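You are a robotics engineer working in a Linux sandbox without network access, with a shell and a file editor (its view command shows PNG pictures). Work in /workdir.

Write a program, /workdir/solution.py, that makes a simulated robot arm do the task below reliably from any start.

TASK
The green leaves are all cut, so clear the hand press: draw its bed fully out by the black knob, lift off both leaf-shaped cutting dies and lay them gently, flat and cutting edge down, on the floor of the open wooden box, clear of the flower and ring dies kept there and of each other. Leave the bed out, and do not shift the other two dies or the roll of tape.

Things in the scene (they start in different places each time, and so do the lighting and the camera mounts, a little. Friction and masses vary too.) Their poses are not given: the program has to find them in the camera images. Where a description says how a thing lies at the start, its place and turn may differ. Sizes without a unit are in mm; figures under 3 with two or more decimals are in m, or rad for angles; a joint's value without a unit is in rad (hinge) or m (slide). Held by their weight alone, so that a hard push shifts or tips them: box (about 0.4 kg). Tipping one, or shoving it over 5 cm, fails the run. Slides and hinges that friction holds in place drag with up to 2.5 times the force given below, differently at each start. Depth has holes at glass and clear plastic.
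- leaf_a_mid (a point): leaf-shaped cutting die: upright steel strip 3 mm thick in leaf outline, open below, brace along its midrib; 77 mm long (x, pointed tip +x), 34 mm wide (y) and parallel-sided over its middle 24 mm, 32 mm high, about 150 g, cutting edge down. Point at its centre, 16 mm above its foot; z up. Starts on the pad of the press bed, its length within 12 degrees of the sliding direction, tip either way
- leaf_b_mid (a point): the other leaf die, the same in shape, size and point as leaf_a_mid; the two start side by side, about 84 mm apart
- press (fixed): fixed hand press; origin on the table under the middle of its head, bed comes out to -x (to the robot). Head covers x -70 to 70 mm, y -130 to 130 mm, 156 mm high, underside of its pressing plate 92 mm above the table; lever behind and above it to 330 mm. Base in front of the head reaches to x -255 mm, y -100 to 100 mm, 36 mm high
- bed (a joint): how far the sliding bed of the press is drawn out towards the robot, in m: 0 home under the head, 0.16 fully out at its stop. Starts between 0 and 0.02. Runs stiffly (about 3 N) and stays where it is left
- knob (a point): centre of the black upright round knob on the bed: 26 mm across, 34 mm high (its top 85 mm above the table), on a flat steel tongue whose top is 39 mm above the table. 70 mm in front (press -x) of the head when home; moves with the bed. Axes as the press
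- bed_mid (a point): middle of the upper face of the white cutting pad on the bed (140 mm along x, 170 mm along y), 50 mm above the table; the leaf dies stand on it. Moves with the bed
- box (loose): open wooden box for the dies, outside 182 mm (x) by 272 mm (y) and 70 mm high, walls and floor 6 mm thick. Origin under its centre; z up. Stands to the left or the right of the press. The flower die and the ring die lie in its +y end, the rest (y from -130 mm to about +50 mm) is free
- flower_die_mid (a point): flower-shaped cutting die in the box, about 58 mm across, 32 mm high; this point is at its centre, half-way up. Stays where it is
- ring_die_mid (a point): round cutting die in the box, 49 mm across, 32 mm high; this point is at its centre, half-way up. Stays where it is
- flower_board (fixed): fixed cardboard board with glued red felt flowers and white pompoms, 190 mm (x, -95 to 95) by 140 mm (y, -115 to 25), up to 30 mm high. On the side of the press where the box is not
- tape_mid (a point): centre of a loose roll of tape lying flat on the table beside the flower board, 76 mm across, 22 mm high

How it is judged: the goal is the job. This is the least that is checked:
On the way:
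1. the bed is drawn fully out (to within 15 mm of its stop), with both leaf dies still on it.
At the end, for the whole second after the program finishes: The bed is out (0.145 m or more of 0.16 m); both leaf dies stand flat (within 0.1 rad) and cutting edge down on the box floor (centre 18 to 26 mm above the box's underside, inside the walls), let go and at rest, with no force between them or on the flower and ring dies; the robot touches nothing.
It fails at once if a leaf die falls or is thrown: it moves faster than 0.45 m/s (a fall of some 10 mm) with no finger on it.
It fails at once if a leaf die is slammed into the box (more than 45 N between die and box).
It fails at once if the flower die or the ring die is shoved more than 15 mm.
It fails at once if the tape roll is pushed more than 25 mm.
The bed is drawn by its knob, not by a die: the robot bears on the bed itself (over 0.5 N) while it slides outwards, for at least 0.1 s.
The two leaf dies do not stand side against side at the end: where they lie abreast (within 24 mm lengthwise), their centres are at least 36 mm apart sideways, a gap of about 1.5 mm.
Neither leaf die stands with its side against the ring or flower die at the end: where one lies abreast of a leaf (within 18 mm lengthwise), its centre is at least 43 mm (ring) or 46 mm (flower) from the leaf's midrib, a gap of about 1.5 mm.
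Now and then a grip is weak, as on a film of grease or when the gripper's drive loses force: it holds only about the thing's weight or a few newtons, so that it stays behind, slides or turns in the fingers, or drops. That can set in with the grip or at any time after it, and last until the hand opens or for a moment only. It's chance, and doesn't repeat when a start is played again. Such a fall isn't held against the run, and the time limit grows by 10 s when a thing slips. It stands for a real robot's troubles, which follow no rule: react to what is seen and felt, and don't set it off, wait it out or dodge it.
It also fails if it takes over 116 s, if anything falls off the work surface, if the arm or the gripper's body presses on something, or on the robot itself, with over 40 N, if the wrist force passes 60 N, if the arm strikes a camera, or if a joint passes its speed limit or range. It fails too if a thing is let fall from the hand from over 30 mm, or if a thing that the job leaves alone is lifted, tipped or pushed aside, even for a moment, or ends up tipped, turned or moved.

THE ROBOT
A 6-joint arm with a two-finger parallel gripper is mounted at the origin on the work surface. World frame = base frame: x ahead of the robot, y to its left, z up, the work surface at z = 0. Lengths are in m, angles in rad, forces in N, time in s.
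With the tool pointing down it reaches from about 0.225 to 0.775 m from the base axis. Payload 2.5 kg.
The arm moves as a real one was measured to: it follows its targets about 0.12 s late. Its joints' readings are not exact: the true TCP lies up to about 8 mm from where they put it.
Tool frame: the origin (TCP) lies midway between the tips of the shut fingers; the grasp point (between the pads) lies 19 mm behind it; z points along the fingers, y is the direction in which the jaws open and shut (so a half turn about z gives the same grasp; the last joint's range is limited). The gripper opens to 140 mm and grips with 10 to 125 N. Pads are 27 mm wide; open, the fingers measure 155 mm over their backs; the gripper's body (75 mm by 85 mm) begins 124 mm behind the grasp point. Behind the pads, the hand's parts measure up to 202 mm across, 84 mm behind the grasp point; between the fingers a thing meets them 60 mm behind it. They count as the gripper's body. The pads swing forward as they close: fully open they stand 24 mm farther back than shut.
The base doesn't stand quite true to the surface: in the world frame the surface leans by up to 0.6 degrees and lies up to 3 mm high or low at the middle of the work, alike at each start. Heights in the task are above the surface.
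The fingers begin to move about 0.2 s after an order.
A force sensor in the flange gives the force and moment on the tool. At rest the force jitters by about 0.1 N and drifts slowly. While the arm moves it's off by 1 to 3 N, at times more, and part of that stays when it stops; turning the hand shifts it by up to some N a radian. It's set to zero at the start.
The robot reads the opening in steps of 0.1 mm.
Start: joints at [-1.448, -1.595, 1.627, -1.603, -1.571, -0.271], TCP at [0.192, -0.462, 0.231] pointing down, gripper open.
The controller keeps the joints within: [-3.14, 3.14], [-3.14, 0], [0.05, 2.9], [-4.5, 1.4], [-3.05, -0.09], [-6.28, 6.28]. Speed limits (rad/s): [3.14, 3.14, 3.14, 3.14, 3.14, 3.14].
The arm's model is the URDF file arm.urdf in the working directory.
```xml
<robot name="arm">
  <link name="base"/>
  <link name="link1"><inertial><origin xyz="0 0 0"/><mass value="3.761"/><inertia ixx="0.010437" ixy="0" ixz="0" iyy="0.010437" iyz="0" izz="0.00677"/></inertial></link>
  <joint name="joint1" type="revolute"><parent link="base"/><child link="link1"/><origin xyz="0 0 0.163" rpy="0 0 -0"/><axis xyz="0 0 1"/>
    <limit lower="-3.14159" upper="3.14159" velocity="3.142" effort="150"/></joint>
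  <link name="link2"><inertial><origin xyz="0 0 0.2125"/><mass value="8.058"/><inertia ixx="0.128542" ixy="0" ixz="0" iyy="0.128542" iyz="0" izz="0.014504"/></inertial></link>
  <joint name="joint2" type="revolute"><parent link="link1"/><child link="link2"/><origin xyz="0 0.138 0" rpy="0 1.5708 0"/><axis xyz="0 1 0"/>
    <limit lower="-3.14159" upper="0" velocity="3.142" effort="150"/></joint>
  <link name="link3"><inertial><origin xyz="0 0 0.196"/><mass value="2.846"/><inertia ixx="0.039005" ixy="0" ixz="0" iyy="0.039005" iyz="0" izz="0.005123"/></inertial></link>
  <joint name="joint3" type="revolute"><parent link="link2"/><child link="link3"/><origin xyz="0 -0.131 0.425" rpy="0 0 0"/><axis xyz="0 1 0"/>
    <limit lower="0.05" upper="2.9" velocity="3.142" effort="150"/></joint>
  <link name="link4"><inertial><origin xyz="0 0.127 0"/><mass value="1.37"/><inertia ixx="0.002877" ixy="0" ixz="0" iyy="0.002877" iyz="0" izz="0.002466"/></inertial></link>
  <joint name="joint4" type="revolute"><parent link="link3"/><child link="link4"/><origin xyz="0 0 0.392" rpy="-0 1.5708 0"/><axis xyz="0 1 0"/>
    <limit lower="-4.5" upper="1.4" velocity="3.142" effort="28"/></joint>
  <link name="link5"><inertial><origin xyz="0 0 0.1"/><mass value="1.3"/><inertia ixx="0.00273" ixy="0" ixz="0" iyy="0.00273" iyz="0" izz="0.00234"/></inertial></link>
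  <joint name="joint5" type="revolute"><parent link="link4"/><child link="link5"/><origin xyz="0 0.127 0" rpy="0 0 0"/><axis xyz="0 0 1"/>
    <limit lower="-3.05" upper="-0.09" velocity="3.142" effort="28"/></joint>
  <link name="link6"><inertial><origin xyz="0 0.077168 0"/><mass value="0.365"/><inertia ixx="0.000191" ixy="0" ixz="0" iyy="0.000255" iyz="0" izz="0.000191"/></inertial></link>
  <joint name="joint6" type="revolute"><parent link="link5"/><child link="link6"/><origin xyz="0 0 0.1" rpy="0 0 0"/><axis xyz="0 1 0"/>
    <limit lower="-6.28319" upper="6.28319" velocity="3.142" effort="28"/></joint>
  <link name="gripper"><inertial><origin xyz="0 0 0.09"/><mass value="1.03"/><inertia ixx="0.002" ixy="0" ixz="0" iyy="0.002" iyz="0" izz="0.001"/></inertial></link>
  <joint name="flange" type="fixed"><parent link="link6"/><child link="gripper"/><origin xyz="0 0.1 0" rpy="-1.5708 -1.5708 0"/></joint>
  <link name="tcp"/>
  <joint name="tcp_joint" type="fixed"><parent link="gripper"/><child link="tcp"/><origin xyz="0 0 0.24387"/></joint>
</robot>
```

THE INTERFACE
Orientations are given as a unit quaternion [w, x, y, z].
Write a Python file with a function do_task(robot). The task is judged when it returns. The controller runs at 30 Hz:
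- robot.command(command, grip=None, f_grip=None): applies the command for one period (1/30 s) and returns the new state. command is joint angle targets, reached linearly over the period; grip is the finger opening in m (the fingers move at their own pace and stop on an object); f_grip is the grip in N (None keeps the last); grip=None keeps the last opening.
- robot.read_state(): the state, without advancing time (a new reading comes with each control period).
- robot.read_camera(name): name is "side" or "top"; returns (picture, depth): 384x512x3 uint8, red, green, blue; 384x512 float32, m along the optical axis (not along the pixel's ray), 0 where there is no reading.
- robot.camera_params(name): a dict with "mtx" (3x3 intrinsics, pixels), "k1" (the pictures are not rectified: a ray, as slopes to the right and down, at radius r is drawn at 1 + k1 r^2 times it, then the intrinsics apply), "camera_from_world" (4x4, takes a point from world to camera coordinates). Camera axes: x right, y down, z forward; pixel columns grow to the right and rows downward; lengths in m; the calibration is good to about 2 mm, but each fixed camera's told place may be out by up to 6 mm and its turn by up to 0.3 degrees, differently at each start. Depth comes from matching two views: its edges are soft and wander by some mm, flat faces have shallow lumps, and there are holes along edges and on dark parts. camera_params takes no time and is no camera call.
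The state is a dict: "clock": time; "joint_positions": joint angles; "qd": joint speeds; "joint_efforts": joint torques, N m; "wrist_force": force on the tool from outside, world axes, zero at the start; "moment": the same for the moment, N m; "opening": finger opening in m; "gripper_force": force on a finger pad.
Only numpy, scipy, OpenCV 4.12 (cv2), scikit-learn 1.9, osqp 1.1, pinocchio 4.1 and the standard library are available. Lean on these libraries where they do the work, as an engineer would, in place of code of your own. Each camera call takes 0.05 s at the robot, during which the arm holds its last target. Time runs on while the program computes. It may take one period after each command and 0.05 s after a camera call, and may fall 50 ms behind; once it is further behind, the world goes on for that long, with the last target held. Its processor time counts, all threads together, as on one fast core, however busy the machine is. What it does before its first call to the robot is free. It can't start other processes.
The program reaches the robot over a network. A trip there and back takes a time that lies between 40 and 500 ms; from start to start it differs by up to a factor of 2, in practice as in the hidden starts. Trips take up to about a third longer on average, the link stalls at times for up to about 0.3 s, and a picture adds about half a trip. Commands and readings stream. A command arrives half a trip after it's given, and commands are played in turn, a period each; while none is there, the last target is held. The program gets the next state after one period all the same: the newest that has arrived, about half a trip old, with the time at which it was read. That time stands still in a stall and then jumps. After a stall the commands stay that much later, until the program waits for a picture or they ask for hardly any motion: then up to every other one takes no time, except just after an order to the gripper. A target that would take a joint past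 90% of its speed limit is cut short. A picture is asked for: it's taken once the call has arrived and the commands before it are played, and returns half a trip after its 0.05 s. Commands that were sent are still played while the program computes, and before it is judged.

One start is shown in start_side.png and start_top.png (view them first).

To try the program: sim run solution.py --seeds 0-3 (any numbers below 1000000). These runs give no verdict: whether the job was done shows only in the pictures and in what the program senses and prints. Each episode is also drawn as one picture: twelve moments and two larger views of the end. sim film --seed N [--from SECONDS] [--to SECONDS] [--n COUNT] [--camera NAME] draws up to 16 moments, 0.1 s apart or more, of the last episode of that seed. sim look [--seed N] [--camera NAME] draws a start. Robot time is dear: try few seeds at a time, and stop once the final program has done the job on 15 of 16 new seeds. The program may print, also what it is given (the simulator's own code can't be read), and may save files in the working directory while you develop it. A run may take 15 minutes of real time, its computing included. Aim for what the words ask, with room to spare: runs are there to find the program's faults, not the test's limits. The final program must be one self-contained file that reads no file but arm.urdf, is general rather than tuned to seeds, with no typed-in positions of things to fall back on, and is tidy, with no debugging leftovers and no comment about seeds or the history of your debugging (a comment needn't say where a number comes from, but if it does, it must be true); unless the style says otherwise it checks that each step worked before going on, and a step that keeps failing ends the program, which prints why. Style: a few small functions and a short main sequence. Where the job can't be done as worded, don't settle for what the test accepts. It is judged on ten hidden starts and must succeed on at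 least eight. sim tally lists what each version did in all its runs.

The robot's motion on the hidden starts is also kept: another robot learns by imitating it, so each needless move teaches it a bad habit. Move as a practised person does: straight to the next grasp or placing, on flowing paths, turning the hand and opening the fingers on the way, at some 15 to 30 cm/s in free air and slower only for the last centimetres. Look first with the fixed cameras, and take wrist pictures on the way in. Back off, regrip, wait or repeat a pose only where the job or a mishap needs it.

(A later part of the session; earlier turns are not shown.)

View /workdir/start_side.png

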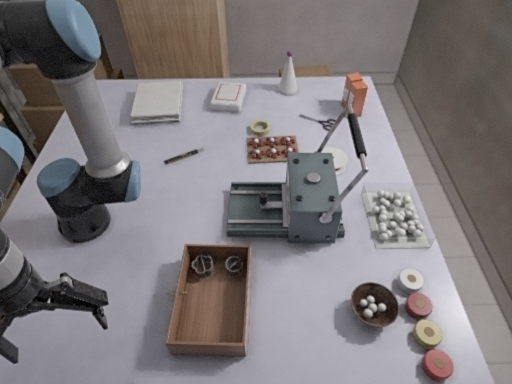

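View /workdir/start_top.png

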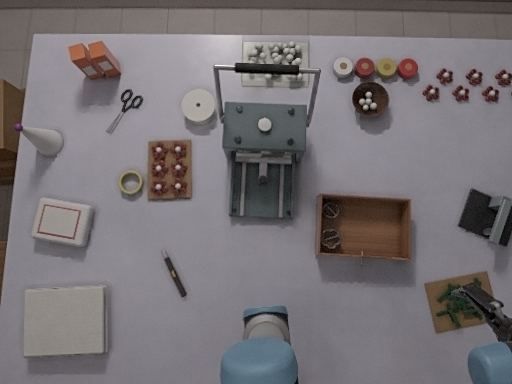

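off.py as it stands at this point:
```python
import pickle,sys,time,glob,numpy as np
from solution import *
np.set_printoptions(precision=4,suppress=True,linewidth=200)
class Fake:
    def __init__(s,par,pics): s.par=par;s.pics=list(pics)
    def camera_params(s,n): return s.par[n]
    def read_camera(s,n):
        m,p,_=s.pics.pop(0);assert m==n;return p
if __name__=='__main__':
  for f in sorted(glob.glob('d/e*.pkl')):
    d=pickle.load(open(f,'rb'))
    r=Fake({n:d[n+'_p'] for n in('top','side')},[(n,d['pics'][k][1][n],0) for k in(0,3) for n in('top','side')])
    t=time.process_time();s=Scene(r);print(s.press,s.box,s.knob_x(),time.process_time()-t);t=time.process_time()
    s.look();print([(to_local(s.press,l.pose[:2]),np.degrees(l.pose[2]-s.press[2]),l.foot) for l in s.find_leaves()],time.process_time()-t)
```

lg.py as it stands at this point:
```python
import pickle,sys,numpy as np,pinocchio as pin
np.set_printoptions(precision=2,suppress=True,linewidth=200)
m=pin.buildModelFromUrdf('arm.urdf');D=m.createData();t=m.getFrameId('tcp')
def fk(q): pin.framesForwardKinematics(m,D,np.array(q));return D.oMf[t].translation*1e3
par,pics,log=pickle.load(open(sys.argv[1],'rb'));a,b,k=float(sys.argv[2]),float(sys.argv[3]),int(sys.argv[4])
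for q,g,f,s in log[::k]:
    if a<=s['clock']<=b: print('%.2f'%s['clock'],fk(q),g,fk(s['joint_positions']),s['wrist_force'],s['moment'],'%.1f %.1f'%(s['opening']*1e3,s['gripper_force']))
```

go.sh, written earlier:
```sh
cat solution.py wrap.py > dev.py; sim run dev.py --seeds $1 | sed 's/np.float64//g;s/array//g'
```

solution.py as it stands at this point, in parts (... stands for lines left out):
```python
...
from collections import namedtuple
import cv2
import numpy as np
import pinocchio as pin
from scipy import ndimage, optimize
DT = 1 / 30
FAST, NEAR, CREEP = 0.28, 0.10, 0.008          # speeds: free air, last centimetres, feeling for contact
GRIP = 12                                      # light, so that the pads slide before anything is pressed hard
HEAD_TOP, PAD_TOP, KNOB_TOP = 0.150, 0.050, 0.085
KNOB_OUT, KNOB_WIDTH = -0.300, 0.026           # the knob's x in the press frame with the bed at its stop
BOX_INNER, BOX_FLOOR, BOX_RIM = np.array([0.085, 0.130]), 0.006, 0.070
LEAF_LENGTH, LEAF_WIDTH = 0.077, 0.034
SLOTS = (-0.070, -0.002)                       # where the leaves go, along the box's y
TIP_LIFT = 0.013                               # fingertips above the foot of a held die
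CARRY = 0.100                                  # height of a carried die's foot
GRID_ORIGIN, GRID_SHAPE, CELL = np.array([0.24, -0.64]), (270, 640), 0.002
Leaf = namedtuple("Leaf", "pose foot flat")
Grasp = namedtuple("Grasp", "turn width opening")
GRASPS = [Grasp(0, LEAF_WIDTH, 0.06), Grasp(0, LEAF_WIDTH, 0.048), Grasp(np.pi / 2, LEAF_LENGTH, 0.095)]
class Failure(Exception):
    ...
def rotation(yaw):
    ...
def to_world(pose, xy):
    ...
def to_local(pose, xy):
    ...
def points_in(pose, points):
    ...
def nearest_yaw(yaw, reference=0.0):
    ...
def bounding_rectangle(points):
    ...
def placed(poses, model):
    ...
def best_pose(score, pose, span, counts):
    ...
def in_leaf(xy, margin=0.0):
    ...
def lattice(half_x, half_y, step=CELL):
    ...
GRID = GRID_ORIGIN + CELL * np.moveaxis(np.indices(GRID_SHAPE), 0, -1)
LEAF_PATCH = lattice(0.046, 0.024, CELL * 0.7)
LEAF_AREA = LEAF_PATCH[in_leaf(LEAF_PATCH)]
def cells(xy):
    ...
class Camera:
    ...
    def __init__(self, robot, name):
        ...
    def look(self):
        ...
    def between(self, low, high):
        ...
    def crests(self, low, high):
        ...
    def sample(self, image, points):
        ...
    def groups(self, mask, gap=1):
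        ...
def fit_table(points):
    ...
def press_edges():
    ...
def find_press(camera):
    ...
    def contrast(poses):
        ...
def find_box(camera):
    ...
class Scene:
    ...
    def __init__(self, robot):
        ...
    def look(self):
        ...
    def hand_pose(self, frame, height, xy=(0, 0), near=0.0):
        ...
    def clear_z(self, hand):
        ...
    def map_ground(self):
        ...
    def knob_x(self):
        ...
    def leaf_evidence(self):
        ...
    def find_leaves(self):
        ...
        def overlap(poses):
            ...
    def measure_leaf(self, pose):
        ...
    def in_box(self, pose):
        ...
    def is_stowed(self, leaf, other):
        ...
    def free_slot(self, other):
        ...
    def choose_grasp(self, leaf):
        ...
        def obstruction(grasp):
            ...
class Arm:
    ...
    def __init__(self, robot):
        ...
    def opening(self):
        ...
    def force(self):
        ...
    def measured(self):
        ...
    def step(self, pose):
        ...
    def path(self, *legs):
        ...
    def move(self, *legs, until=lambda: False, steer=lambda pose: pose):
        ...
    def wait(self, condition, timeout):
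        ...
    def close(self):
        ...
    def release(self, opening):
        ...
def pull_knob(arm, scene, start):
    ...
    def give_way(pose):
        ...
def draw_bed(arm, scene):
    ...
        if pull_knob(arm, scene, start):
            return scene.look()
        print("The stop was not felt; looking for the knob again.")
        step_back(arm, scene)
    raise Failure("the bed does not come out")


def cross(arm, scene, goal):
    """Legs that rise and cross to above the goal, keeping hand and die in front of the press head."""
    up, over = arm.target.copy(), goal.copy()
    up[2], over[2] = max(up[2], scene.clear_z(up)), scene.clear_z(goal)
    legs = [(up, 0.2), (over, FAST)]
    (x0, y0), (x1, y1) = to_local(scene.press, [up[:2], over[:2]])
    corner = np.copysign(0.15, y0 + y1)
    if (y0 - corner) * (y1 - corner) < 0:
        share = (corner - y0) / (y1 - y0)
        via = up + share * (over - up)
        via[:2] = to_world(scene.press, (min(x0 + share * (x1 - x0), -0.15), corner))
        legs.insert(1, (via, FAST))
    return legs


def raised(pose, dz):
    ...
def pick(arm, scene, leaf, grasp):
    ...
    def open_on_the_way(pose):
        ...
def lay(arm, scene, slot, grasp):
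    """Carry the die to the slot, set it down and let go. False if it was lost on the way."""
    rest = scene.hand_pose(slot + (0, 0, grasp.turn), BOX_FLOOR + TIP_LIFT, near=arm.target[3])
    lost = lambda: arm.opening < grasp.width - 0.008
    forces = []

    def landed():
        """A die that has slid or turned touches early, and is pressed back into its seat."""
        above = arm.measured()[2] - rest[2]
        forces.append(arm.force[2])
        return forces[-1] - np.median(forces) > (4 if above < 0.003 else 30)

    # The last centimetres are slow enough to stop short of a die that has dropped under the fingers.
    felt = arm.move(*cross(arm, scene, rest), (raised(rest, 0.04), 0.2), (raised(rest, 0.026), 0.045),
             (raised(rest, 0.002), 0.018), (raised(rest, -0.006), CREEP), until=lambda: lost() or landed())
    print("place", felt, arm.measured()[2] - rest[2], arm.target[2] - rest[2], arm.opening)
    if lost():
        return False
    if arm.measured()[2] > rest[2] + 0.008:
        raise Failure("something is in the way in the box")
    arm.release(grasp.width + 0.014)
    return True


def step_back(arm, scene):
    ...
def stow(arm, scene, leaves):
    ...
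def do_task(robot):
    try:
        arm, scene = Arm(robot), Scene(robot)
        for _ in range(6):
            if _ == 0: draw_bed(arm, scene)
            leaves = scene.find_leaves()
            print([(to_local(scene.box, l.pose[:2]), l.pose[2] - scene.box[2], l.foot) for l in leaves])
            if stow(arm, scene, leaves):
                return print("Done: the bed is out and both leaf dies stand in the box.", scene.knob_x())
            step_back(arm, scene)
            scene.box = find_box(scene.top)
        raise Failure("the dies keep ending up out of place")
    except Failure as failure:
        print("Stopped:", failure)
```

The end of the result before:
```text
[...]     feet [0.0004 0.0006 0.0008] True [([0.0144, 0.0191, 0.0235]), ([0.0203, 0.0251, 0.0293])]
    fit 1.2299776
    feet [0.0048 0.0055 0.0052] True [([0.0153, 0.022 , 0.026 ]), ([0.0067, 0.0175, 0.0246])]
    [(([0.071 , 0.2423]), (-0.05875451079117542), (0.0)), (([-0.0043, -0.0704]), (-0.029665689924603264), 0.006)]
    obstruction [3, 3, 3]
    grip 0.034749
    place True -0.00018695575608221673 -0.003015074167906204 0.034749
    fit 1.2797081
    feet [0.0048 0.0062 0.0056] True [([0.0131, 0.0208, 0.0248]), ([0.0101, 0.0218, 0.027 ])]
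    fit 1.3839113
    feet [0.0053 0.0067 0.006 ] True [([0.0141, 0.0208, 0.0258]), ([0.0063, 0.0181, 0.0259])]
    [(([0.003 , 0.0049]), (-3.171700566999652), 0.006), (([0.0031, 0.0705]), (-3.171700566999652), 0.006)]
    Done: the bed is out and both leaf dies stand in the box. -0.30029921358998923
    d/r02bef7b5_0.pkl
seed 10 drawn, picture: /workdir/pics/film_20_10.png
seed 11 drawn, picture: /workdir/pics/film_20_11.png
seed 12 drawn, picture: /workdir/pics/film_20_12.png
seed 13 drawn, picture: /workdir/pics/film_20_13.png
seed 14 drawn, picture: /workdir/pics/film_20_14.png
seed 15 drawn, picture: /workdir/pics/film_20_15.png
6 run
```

```bash
cd /workdir; cat > crop.py <<'E'
from off import *
import cv2
rows=[]
for a in sys.argv[1:]:
    f,k=a.split(':');k=int(k)
    par,pics,log=pickle.load(open(f,'rb'));r=Fake(par,pics[:2]+pics[2*k:2*k+2]);s=Scene(r);s.look()
    c=(s.box[:2]*.7+to_world(s.press,(-.16,0))*.3);row=[]
    for cam in s.cameras:
        l=(np.r_[c,.03]-cam.pose[:3,3])@cam.pose[:3,:3];u,v=(cam.mtx@l/l[2])[:2].astype(int)
        u=np.clip(u,70,442);v=np.clip(v,70,314);sl=np.s_[v-70:v+70,u-70:u+70]
        h=cam.points[...,2];im=cv2.applyColorMap(np.clip(np.nan_to_num(h+.005)/.09*255,0,255).astype('uint8'),cv2.COLORMAP_TURBO)
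        row+=[cv2.resize(cam.rgb[sl][...,::-1],None,fx=3.4,fy=3.4,interpolation=cv2.INTER_CUBIC),cv2.resize(im[sl],None,fx=3.4,fy=3.4,interpolation=cv2.INTER_NEAREST)]
    rows.append(np.hstack(row))
cv2.imwrite('pics/z.png',np.vstack(rows))
E
python3 crop.py d/r034085a7_0.pkl:2 d/r01bbe6ed_0.pkl:2 d/r02d7316a_0.pkl:2 d/r02d7316a_0.pkl:4; python3 lg.py d/r034085a7_0.pkl 22 25 2
```

View /workdir/pics/z.png

```text
22.06 [427.37 245.74 119.79] 0.095 [360.4  279.56 131.31] [-1.31  1.88 -0.1 ] [-0.03  0.01 -0.02] 95.0 0.0
22.12 [441.18 238.84 117.15] 0.095 [375.53 272.   128.75] [-3.32  0.47  0.69] [-0.03  0.01 -0.02] 95.0 0.0
22.19 [451.76 233.56 114.35] 0.095 [390.66 264.43 126.18] [-1.25  0.51  0.33] [-0.02  0.01 -0.02] 95.0 0.0
22.24 [457.88 230.51 111.32] 0.095 [402.02 258.76 124.26] [-1.09  0.44  0.02] [-0.02  0.   -0.02] 95.0 0.0
22.29 [460.14 229.38 108.1 ] 0.095 [413.33 253.1  122.33] [-1.14  1.09 -1.58] [-0.03 -0.01 -0.01] 95.0 0.0
22.39 [460.48 229.21 104.79] 0.095 [434.7  242.37 118.38] [-0.93  0.18 -0.01] [-0.09 -0.1  -0.01] 95.0 0.0
22.44 [460.48 229.21 101.45] 0.095 [443.56 237.85 116.28] [ 0.66 -0.06 -0.89] [-0.1  -0.19  0.  ] 95.0 0.0
22.52 [460.48 229.21  98.12] 0.095 [452.4  233.19 113.48] [-0.8   0.3  -0.53] [-0.05 -0.05 -0.02] 95.0 0.0
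22.58 [460.48 229.21  94.79] 0.095 [456.18 231.35 111.62] [-0.51  0.03  0.7 ] [-0.06 -0.07 -0.01] 95.0 0.0
22.64 [460.48 229.21  91.45] 0.095 [458.61 230.14 109.21] [-0.32 -0.08  0.56] [-0.08 -0.07 -0.01] 95.0 0.0
22.71 [460.48 229.21  88.12] 0.095 [459.87 229.5  106.14] [-1.23 -0.12  0.63] [-0.05 -0.03 -0.01] 95.0 0.0
22.78 [460.48 229.21  84.79] 0.095 [460.29 229.27 102.4 ] [-0.61  0.01  0.7 ] [-0.03  0.01 -0.01] 95.0 0.0
22.85 [460.48 229.21  81.45] 0.095 [460.43 229.22  99.11] [-0.17 -0.22  0.92] [-0.02  0.01 -0.01] 95.0 0.0
22.90 [460.48 229.21  78.12] 0.095 [460.47 229.22  96.64] [-0.83 -0.74  0.29] [-0.02  0.01 -0.01] 95.0 0.0
22.98 [460.48 229.21  74.79] 0.095 [460.49 229.21  92.48] [-0.71  0.82  1.34] [-0.03  0.01 -0.02] 95.0 0.0
23.04 [460.48 229.21  71.45] 0.095 [460.5  229.21  89.56] [-1.45  0.62  0.88] [-0.03  0.01 -0.02] 95.0 0.0
23.12 [460.48 229.21  68.12] 0.095 [460.49 229.21  85.81] [-0.25 -0.05  0.18] [-0.02  0.02 -0.01] 95.0 0.0
23.19 [460.48 229.21  64.79] 0.095 [460.5  229.22  82.07] [-0.74 -0.15  0.77] [-0.03  0.02 -0.01] 95.0 0.0
23.26 [460.48 229.21  61.45] 0.095 [460.5  229.21  78.73] [-0.94 -0.63  0.35] [-0.02  0.01 -0.01] 95.0 0.0
23.32 [460.48 229.21  58.12] 0.095 [460.5  229.21  75.81] [-0.88 -0.01  0.22] [-0.02  0.01 -0.02] 95.0 0.0
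23.38 [460.48 229.21  54.79] 0.095 [460.5  229.21  72.49] [-0.49  0.29 -0.04] [-0.02  0.01 -0.02] 95.0 0.0
23.44 [460.48 229.21  51.54] 0.095 [460.5  229.21  69.56] [-0.58  0.5   0.94] [-0.02  0.01 -0.01] 95.0 0.0
23.52 [460.48 229.21  48.66] 0.095 [460.5  229.21  65.4 ] [-1.34  0.66  0.14] [-0.03  0.01 -0.01] 95.0 0.0
23.57 [460.48 229.21  46.46] 0.095 [460.5  229.21  62.9 ] [-0.58  0.44  0.53] [-0.03  0.02 -0.  ] 95.0 0.0
23.66 [460.48 229.21  45.  ] 0.095 [460.54 229.38  59.01] [-28.     2.96  36.38] [-0.11  4.13 -0.29] 95.0 1.0
```

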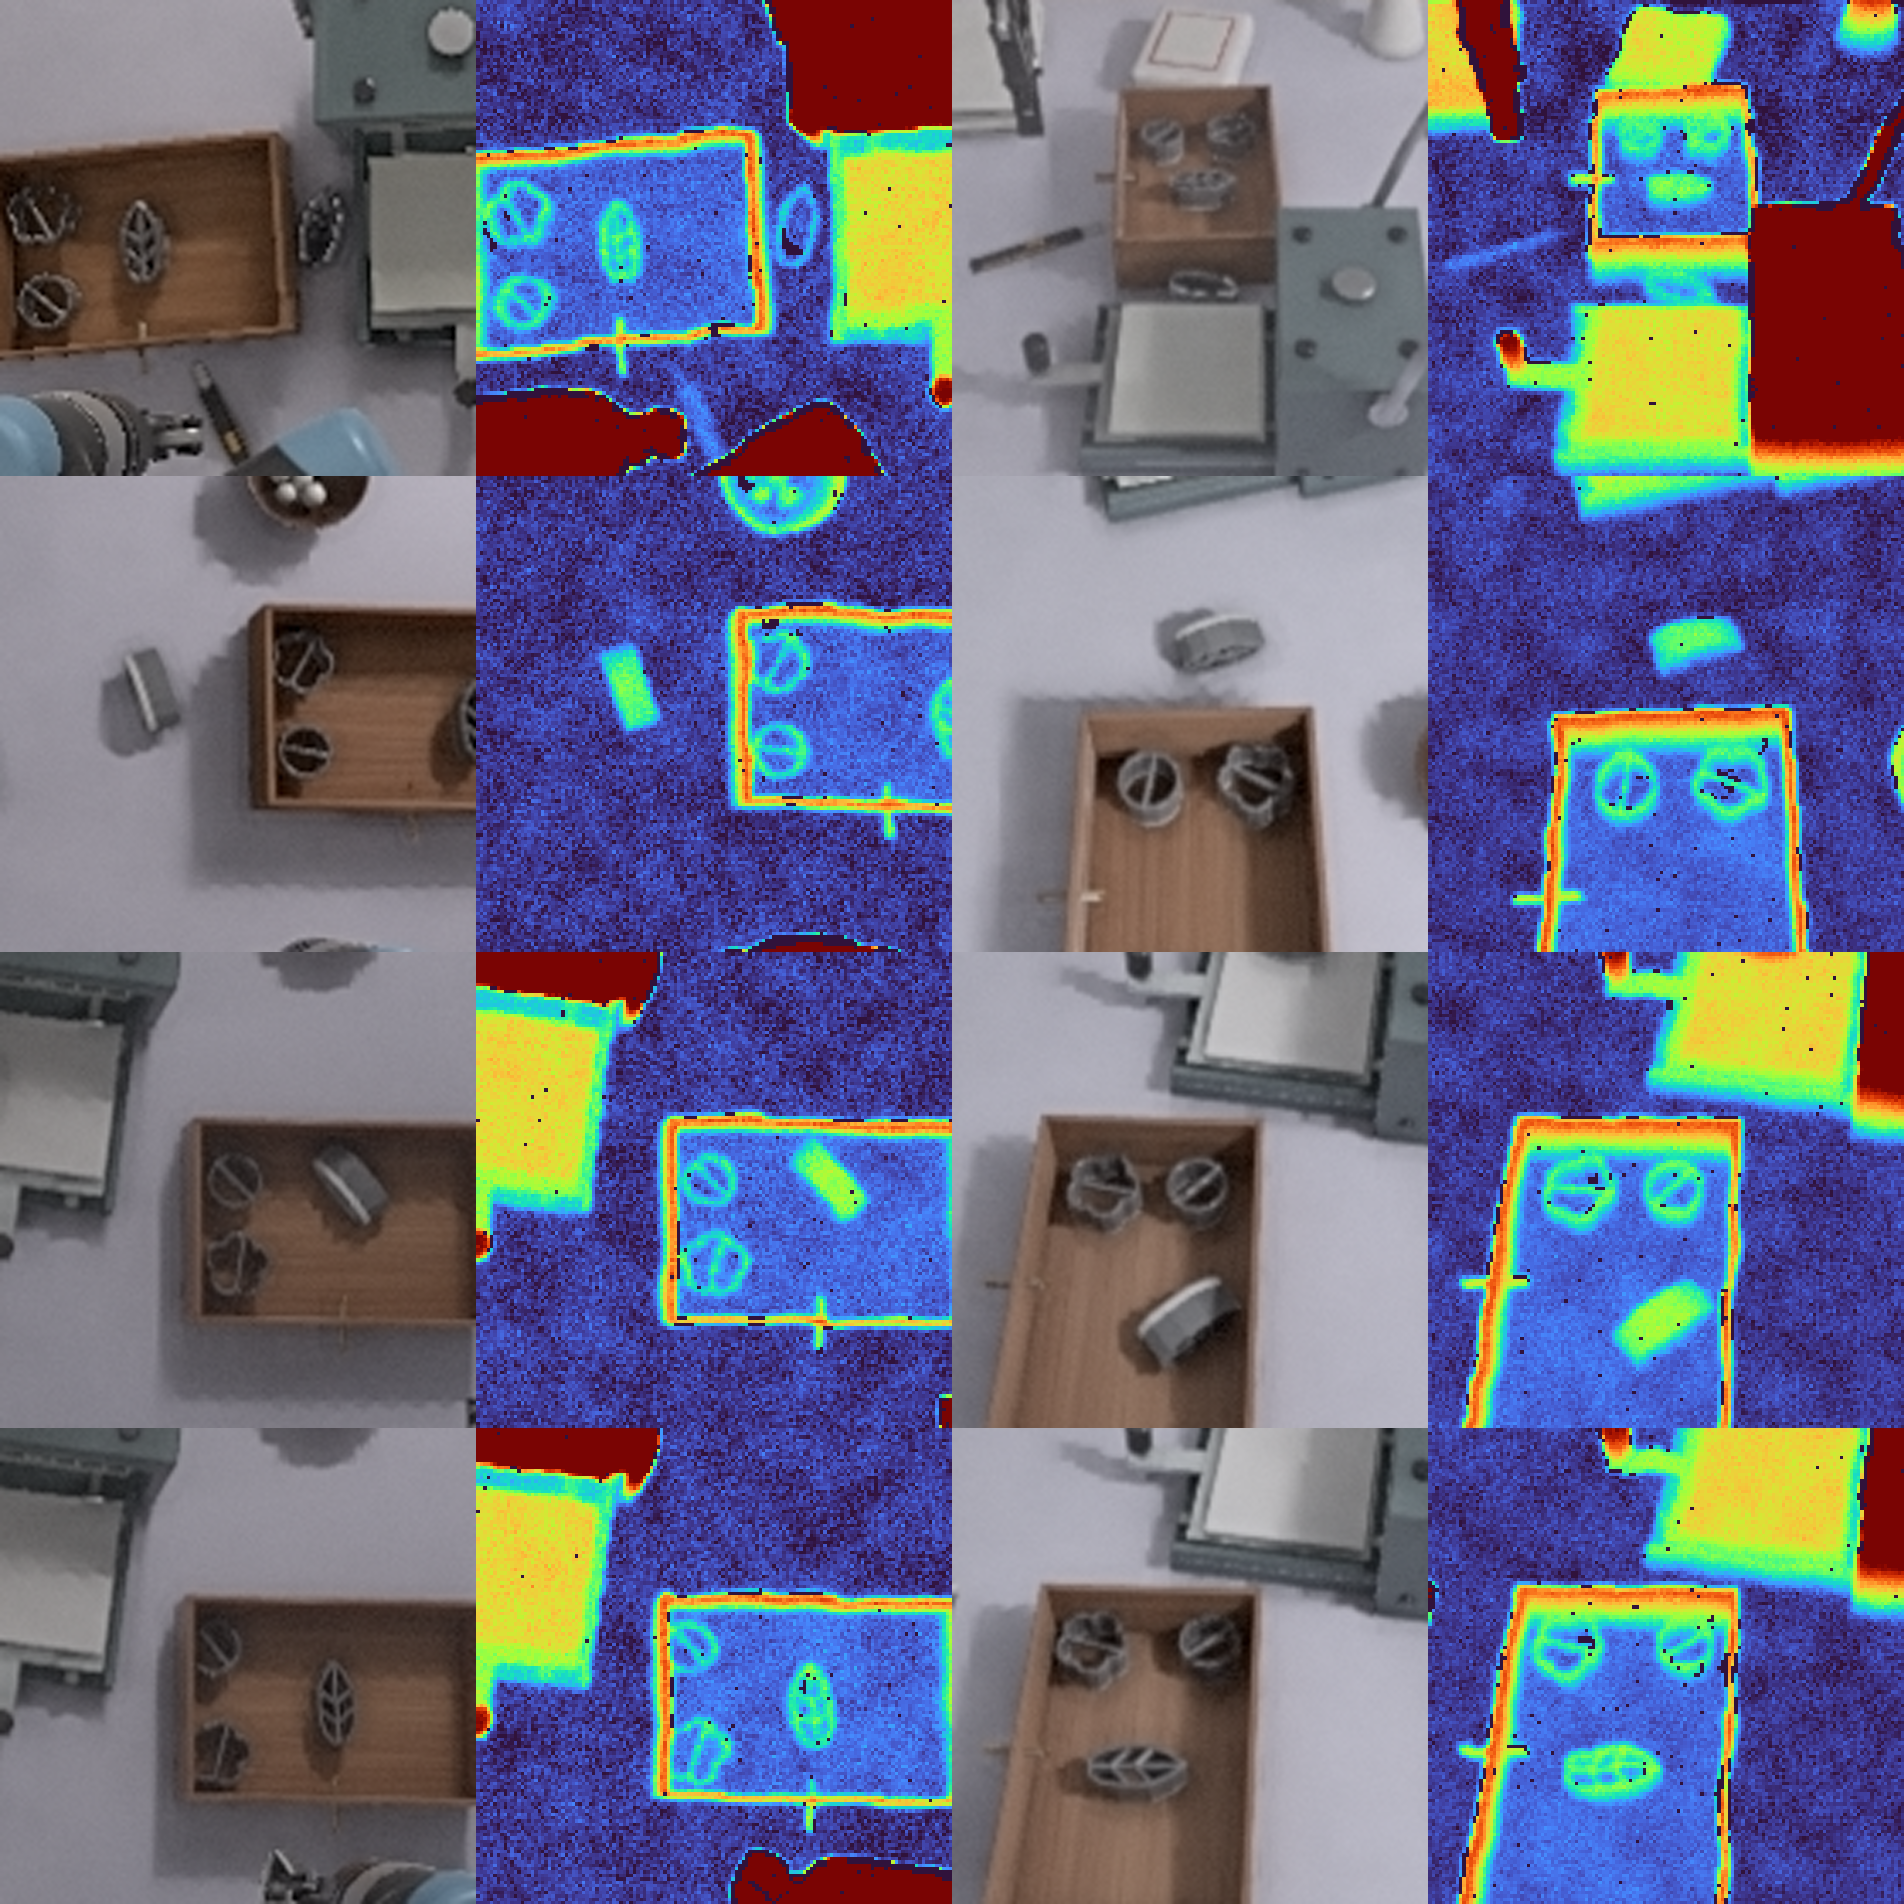

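```bash
cd /workdir; python3 - <<'E'
s=open('solution.py').read()
s=s.replace('''            scene.box = find_box(scene.top)
''','''            box = find_box(scene.top)
            scene.box = np.r_[box[:2], nearest_yaw(box[2], scene.box[2])]
''')
s=s.replace('''def cross(arm, scene, goal):''','''def cross(arm, scene, goal, speed=FAST):''').replace("legs = [(up, 0.2), (over, FAST)]","legs = [(up, 0.2), (over, speed)]").replace("(via, FAST)","(via, speed)").replace("*cross(arm, scene, rest)","*cross(arm, scene, rest, 0.2)")
open('solution.py','w').write(s)
E
python3 - <<'E'
import pickle,numpy as np
par,pics,log=pickle.load(open('/workdir/d/r00b2a7b5_0.pkl','rb'))
prev=None
for i,(q,g,f,s) in enumerate(log):
    if g==0 and prev not in(0,0.036): print(round(s['clock'],2),[(round(l[3]['opening']*1e3,1),round(l[3]['gripper_force'])) for l in log[i+10:i+50:2]])
    prev=g
E
bash go.sh 20-27 | grep -v '^    f[ie]'
```

```text
3.96 [(60.1, 0), (54.1, 0), (37.6, 0), (25.0, 14), (25.0, 14), (25.0, 14), (25.0, 14), (25.0, 14), (25.0, 14), (25.0, 14), (25.0, 14), (25.0, 14), (25.0, 14), (25.0, 14), (25.0, 14), (25.0, 14), (25.0, 14), (25.0, 14), (25.0, 14), (25.0, 13)]
9.75 [(59.1, 0), (43.9, 0), (34.7, 13), (34.7, 13), (34.7, 13), (34.7, 13), (34.7, 13), (34.7, 13), (34.7, 13), (34.7, 13), (34.7, 13), (34.7, 13), (34.7, 13), (34.7, 13), (36.0, 2), (36.0, 1), (34.7, 13), (34.7, 13), (34.7, 13), (34.7, 13)]
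17.89 [(60.1, 0), (57.6, 0), (41.9, 0), (33.7, 13), (33.7, 13), (33.7, 13), (33.0, 16), (33.0, 16), (33.0, 15), (33.0, 15), (33.0, 13), (29.5, 0), (3.1, 0), (0.0, 0), (0.0, 0), (0.0, 0), (0.0, 0), (0.0, 0), (0.0, 0), (0.0, 0)]
23.12 [(60.1, 0), (46.0, 0), (34.2, 13), (34.2, 13), (34.2, 13), (33.0, 16), (33.0, 16), (33.0, 16), (33.0, 15), (33.0, 13), (15.9, 0), (0.3, 0), (0.0, 0), (0.0, 0), (0.0, 0), (0.0, 0), (0.0, 0), (0.0, 0), (0.0, 0), (0.0, 0)]
28.11 [(60.1, 0), (52.1, 0), (35.8, 8), (35.3, 11), (35.3, 11), (35.3, 11), (35.3, 11), (35.3, 11), (35.3, 11), (35.3, 11), (35.3, 11), (35.3, 11), (35.3, 11), (35.3, 11), (35.3, 11), (35.3, 11), (35.3, 11), (35.3, 11), (35.3, 11), (35.3, 11)]
seed 20: ran (30.37 s, 0.66 s of it while the program computed)
  peaks (forces smoothed over 0.04 s; joint_speed as a share of its limit): {'wrist_N': 32.82, 'joint_speed': 0.6}
  printed:
    pull 0.005589464960114165 True -0.0008717171963378319
    [(([-0.0636,  0.33  ]), (-0.4254342998366531), (0.05)), (([-0.0507,  0.41  ]), (-0.1054572703043592), (0.05))]
    obstruction [3, 3, 3]
    grip 0.034177
    place True -0.0021210766957943817 -0.005119549666071305 0.034177
    obstruction [3, 3, 3]
    grip 0.033462
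    place True -0.002088165336968744 -0.005875314486893091 0.033462
    [(([-0.0005, -0.004 ]), (0.00882504877028012), 0.006), (([-0.0024, -0.073 ]), (-0.0493525929628642), 0.006)]
    Done: the bed is out and both leaf dies stand in the box. -0.29827978491898754
    d/r010c7b7f_0.pkl
seed 21: ran (30.0 s, 0.63 s of it while the program computed)
  peaks (forces smoothed over 0.04 s; joint_speed as a share of its limit): {'wrist_N': 25.94, 'joint_speed': 0.49}
  printed:
    pull -0.002084449751603962 True 0.0012603013819581026
    [(([0.1433, 0.464 ]), (-0.23221302225572077), (0.05)), (([0.1359, 0.3783]), (-0.20312420138914844), (0.05))]
    obstruction [3, 3, 3]
    grip 0.034606000000000005
    place True 0.0015253942339058975 -0.001546822032218391 0.034606000000000005
    obstruction [3, 3, 3]
    grip 0.03432
    place True 0.001521965192650035 -0.0018493025253656613 0.03432
    [(([-0.0024, -0.0752]), (0.061199318784709744), 0.006), (([-0.0034, -0.0067]), (-0.055155964681578906), 0.006)]
    Done: the bed is out and both leaf dies stand in the box. -0.29731866240349075
    d/r02195798_0.pkl
seed 22: ran (27.95 s, 0.35 s of it while the program computed)
  peaks (forces smoothed over 0.04 s; joint_speed as a share of its limit): {'wrist_N': 25.12, 'joint_speed': 0.59}
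  printed:
    pull 0.003782779472547067 True -0.0016744716731783
    [(([ 0.0167, -0.3227]), (-0.20496979287342), (0.05)), (([-0.012 , -0.4051]), (-0.5249468224057138), (0.05))]
    obstruction [3, 3, 3]
    grip 0.034606000000000005
    place True -0.00037795894501149035 -0.0031719041913820557 0.034606000000000005
    obstruction [3, 3, 3]
    grip 0.034892
    place True -0.00027384524735773325 -0.003939057347203297 0.034892
    [(([0.0058, 0.0034]), (0.056835364904939234), 0.006), (([ 0.003 , -0.0678]), (-0.030431097694777268), 0.006)]
    Done: the bed is out and both leaf dies stand in the box. -0.29754493111326663
    d/r0345125a_0.pkl
seed 23: ran (30.14 s, 0.62 s of it while the program computed)
  peaks (forces smoothed over 0.04 s; joint_speed as a share of its limit): {'wrist_N': 23.98, 'joint_speed': 0.53}
  printed:
    pull 0.005553742726025697 True -0.0008937679790827418
    [(([-0.0742,  0.4628]), (-0.25719685069115183), (0.05)), (([-0.0763,  0.3756]), (-0.22810802982457967), (0.05))]
    obstruction [3, 3, 3]
    grip 0.034463
    place True -0.000377453311547548 -0.0042165999236156455 0.034463
    obstruction [3, 3, 3]
    grip 0.034034
    place True -0.00018170602322956086 -0.003089517149136833 0.034034
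    [(([-0.0052, -0.0739]), (-0.08176759497730554), 0.006), (([-0.001 , -0.0066]), (-0.11085641584387768), 0.006)]
    Done: the bed is out and both leaf dies stand in the box. -0.29892832199767383
    d/r0174236d_0.pkl
seed 24: ran (31.4 s, 0.26 s of it while the program computed)
  peaks (forces smoothed over 0.04 s; joint_speed as a share of its limit): {'wrist_N': 35.0, 'joint_speed': 0.5}
  printed:
    pull 0.0010919985831121097 True 0.0010300184128767087
    [(([-0.0118,  0.4362]), (-0.03872120868962703), (0.05)), (([-0.0173,  0.5199]), (-0.15507649215591565), (0.05))]
    obstruction [3, 3, 3]
    grip 0.033605
    place True -0.0008809962447350363 -0.004024229518842267 0.033605
    obstruction [3, 3, 3]
    grip 0.033319
    place True -0.0007387481511477653 -0.005227298828626044 0.033319
    [(([ 0.0001, -0.0746]), (-0.06362693655380658), 0.006), (([-0.0025, -0.0074]), (0.05272834691248207), 0.006)]
    Done: the bed is out and both leaf dies stand in the box. -0.29849585261059974
    d/r02f07d73_0.pkl
seed 25: ran (33.79 s, 1.22 s of it while the program computed)
  peaks (forces smoothed over 0.04 s; joint_speed as a share of its limit): {'wrist_N': 31.02, 'joint_speed': 0.5}
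  printed:
    pull 0.0001364236918015394 True -0.0003030688522027149
    [(([-0.0035, -0.3357]), (0.1317442735448647), (0.05)), (([-0.0072, -0.2519]), (0.10265545267829257), (0.05))]
    obstruction [3, 3, 3]
    grip 0.033319
    place True -0.00015103289365201583 -0.003352398393646528 0.033319
    obstruction [3, 3, 3]
    grip 0.033748
    place True 0.0881612878711624 0.09266190291508773 0.0
    The die is not in the hand; looking for it.
    [(([-0.0053, -0.3364]), (0.15921863110606363), (0.05)), (([0.0044, 0.0015]), (0.13012981023949155), 0.006)]
    obstruction [3, 3, 3]
    grip 0.033605
    place True -9.849246658420394e-05 -0.0034931816815538374 0.033605
    [(([0.0034, 0.0024]), (0.0721452001952484), 0.006), (([ 0.0026, -0.0648]), (-0.07329890413761239), 0.006)]
    Done: the bed is out and both leaf dies stand in the box. -0.29894364417630626
    d/r02d7f654_0.pkl
seed 26: ran (27.92 s, 1.15 s of it while the program computed)
  peaks (forces smoothed over 0.04 s; joint_speed as a share of its limit): {'wrist_N': 20.09, 'joint_speed': 0.5}
  printed:
    pull 0.0007367675428926799 True -0.0015685490972892216
    [(([-0.1085,  0.2213]), (0.018327968754072332), (0.05)), (([-0.1244,  0.3058]), (-0.01076085211249983), (0.05))]
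    obstruction [3, 3, 3]
    grip 0.035893
    place True 8.866452906624613e-05 -0.0025065353444528125 0.035893
    obstruction [3, 3, 3]
    grip 0.034749
    place True 0.00019589508172716645 -0.002316905638530091 0.034749
    [(([-0.0023, -0.0739]), (0.021245095804418593), 0.006), (([-0.0031, -0.0058]), (0.021245095804418607), 0.006)]
    Done: the bed is out and both leaf dies stand in the box. -0.29986967395692765
    d/r0223a127_0.pkl
seed 27: ran (30.41 s, 0.61 s of it while the program computed)
  peaks (forces smoothed over 0.04 s; joint_speed as a share of its limit): {'wrist_N': 29.29, 'joint_speed': 0.46}
  printed:
    pull 0.002861659294595913 True 7.4344933356411e-05
    [(([0.133 , 0.3864]), (0.12721735841978885), (0.05)), (([0.127, 0.474]), (0.21448382101950533), (0.05))]
    obstruction [3, 3, np.int64(4)]
    grip 0.033605
    place True -0.0012837854032831282 -0.004732659479583658 0.033462
    obstruction [3, 3, np.int64(28)]
    grip 0.03432
    place True -0.0010918858096112746 -0.004309471599184152 0.03432
    [(([-0.0051, -0.0051]), (-0.13607827487246527), 0.006), (([-0.0062, -0.0724]), (-0.019722991406176477), 0.006)]
    Done: the bed is out and both leaf dies stand in the box. -0.29941682076865006
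    d/r02204128_0.pkl
seed 20 drawn, picture: /workdir/pics/film_28_20.png
seed 21 drawn, picture: /workdir/pics/film_28_21.png
seed 22 drawn, picture: /workdir/pics/film_28_22.png
seed 23 drawn, picture: /workdir/pics/film_28_23.png
seed 24 drawn, picture: /workdir/pics/film_28_24.png
seed 25 drawn, picture: /workdir/pics/film_28_25.png
seed 26 drawn, picture: /workdir/pics/film_28_26.png
seed 27 drawn, picture: /workdir/pics/film_28_27.png
8 run
```

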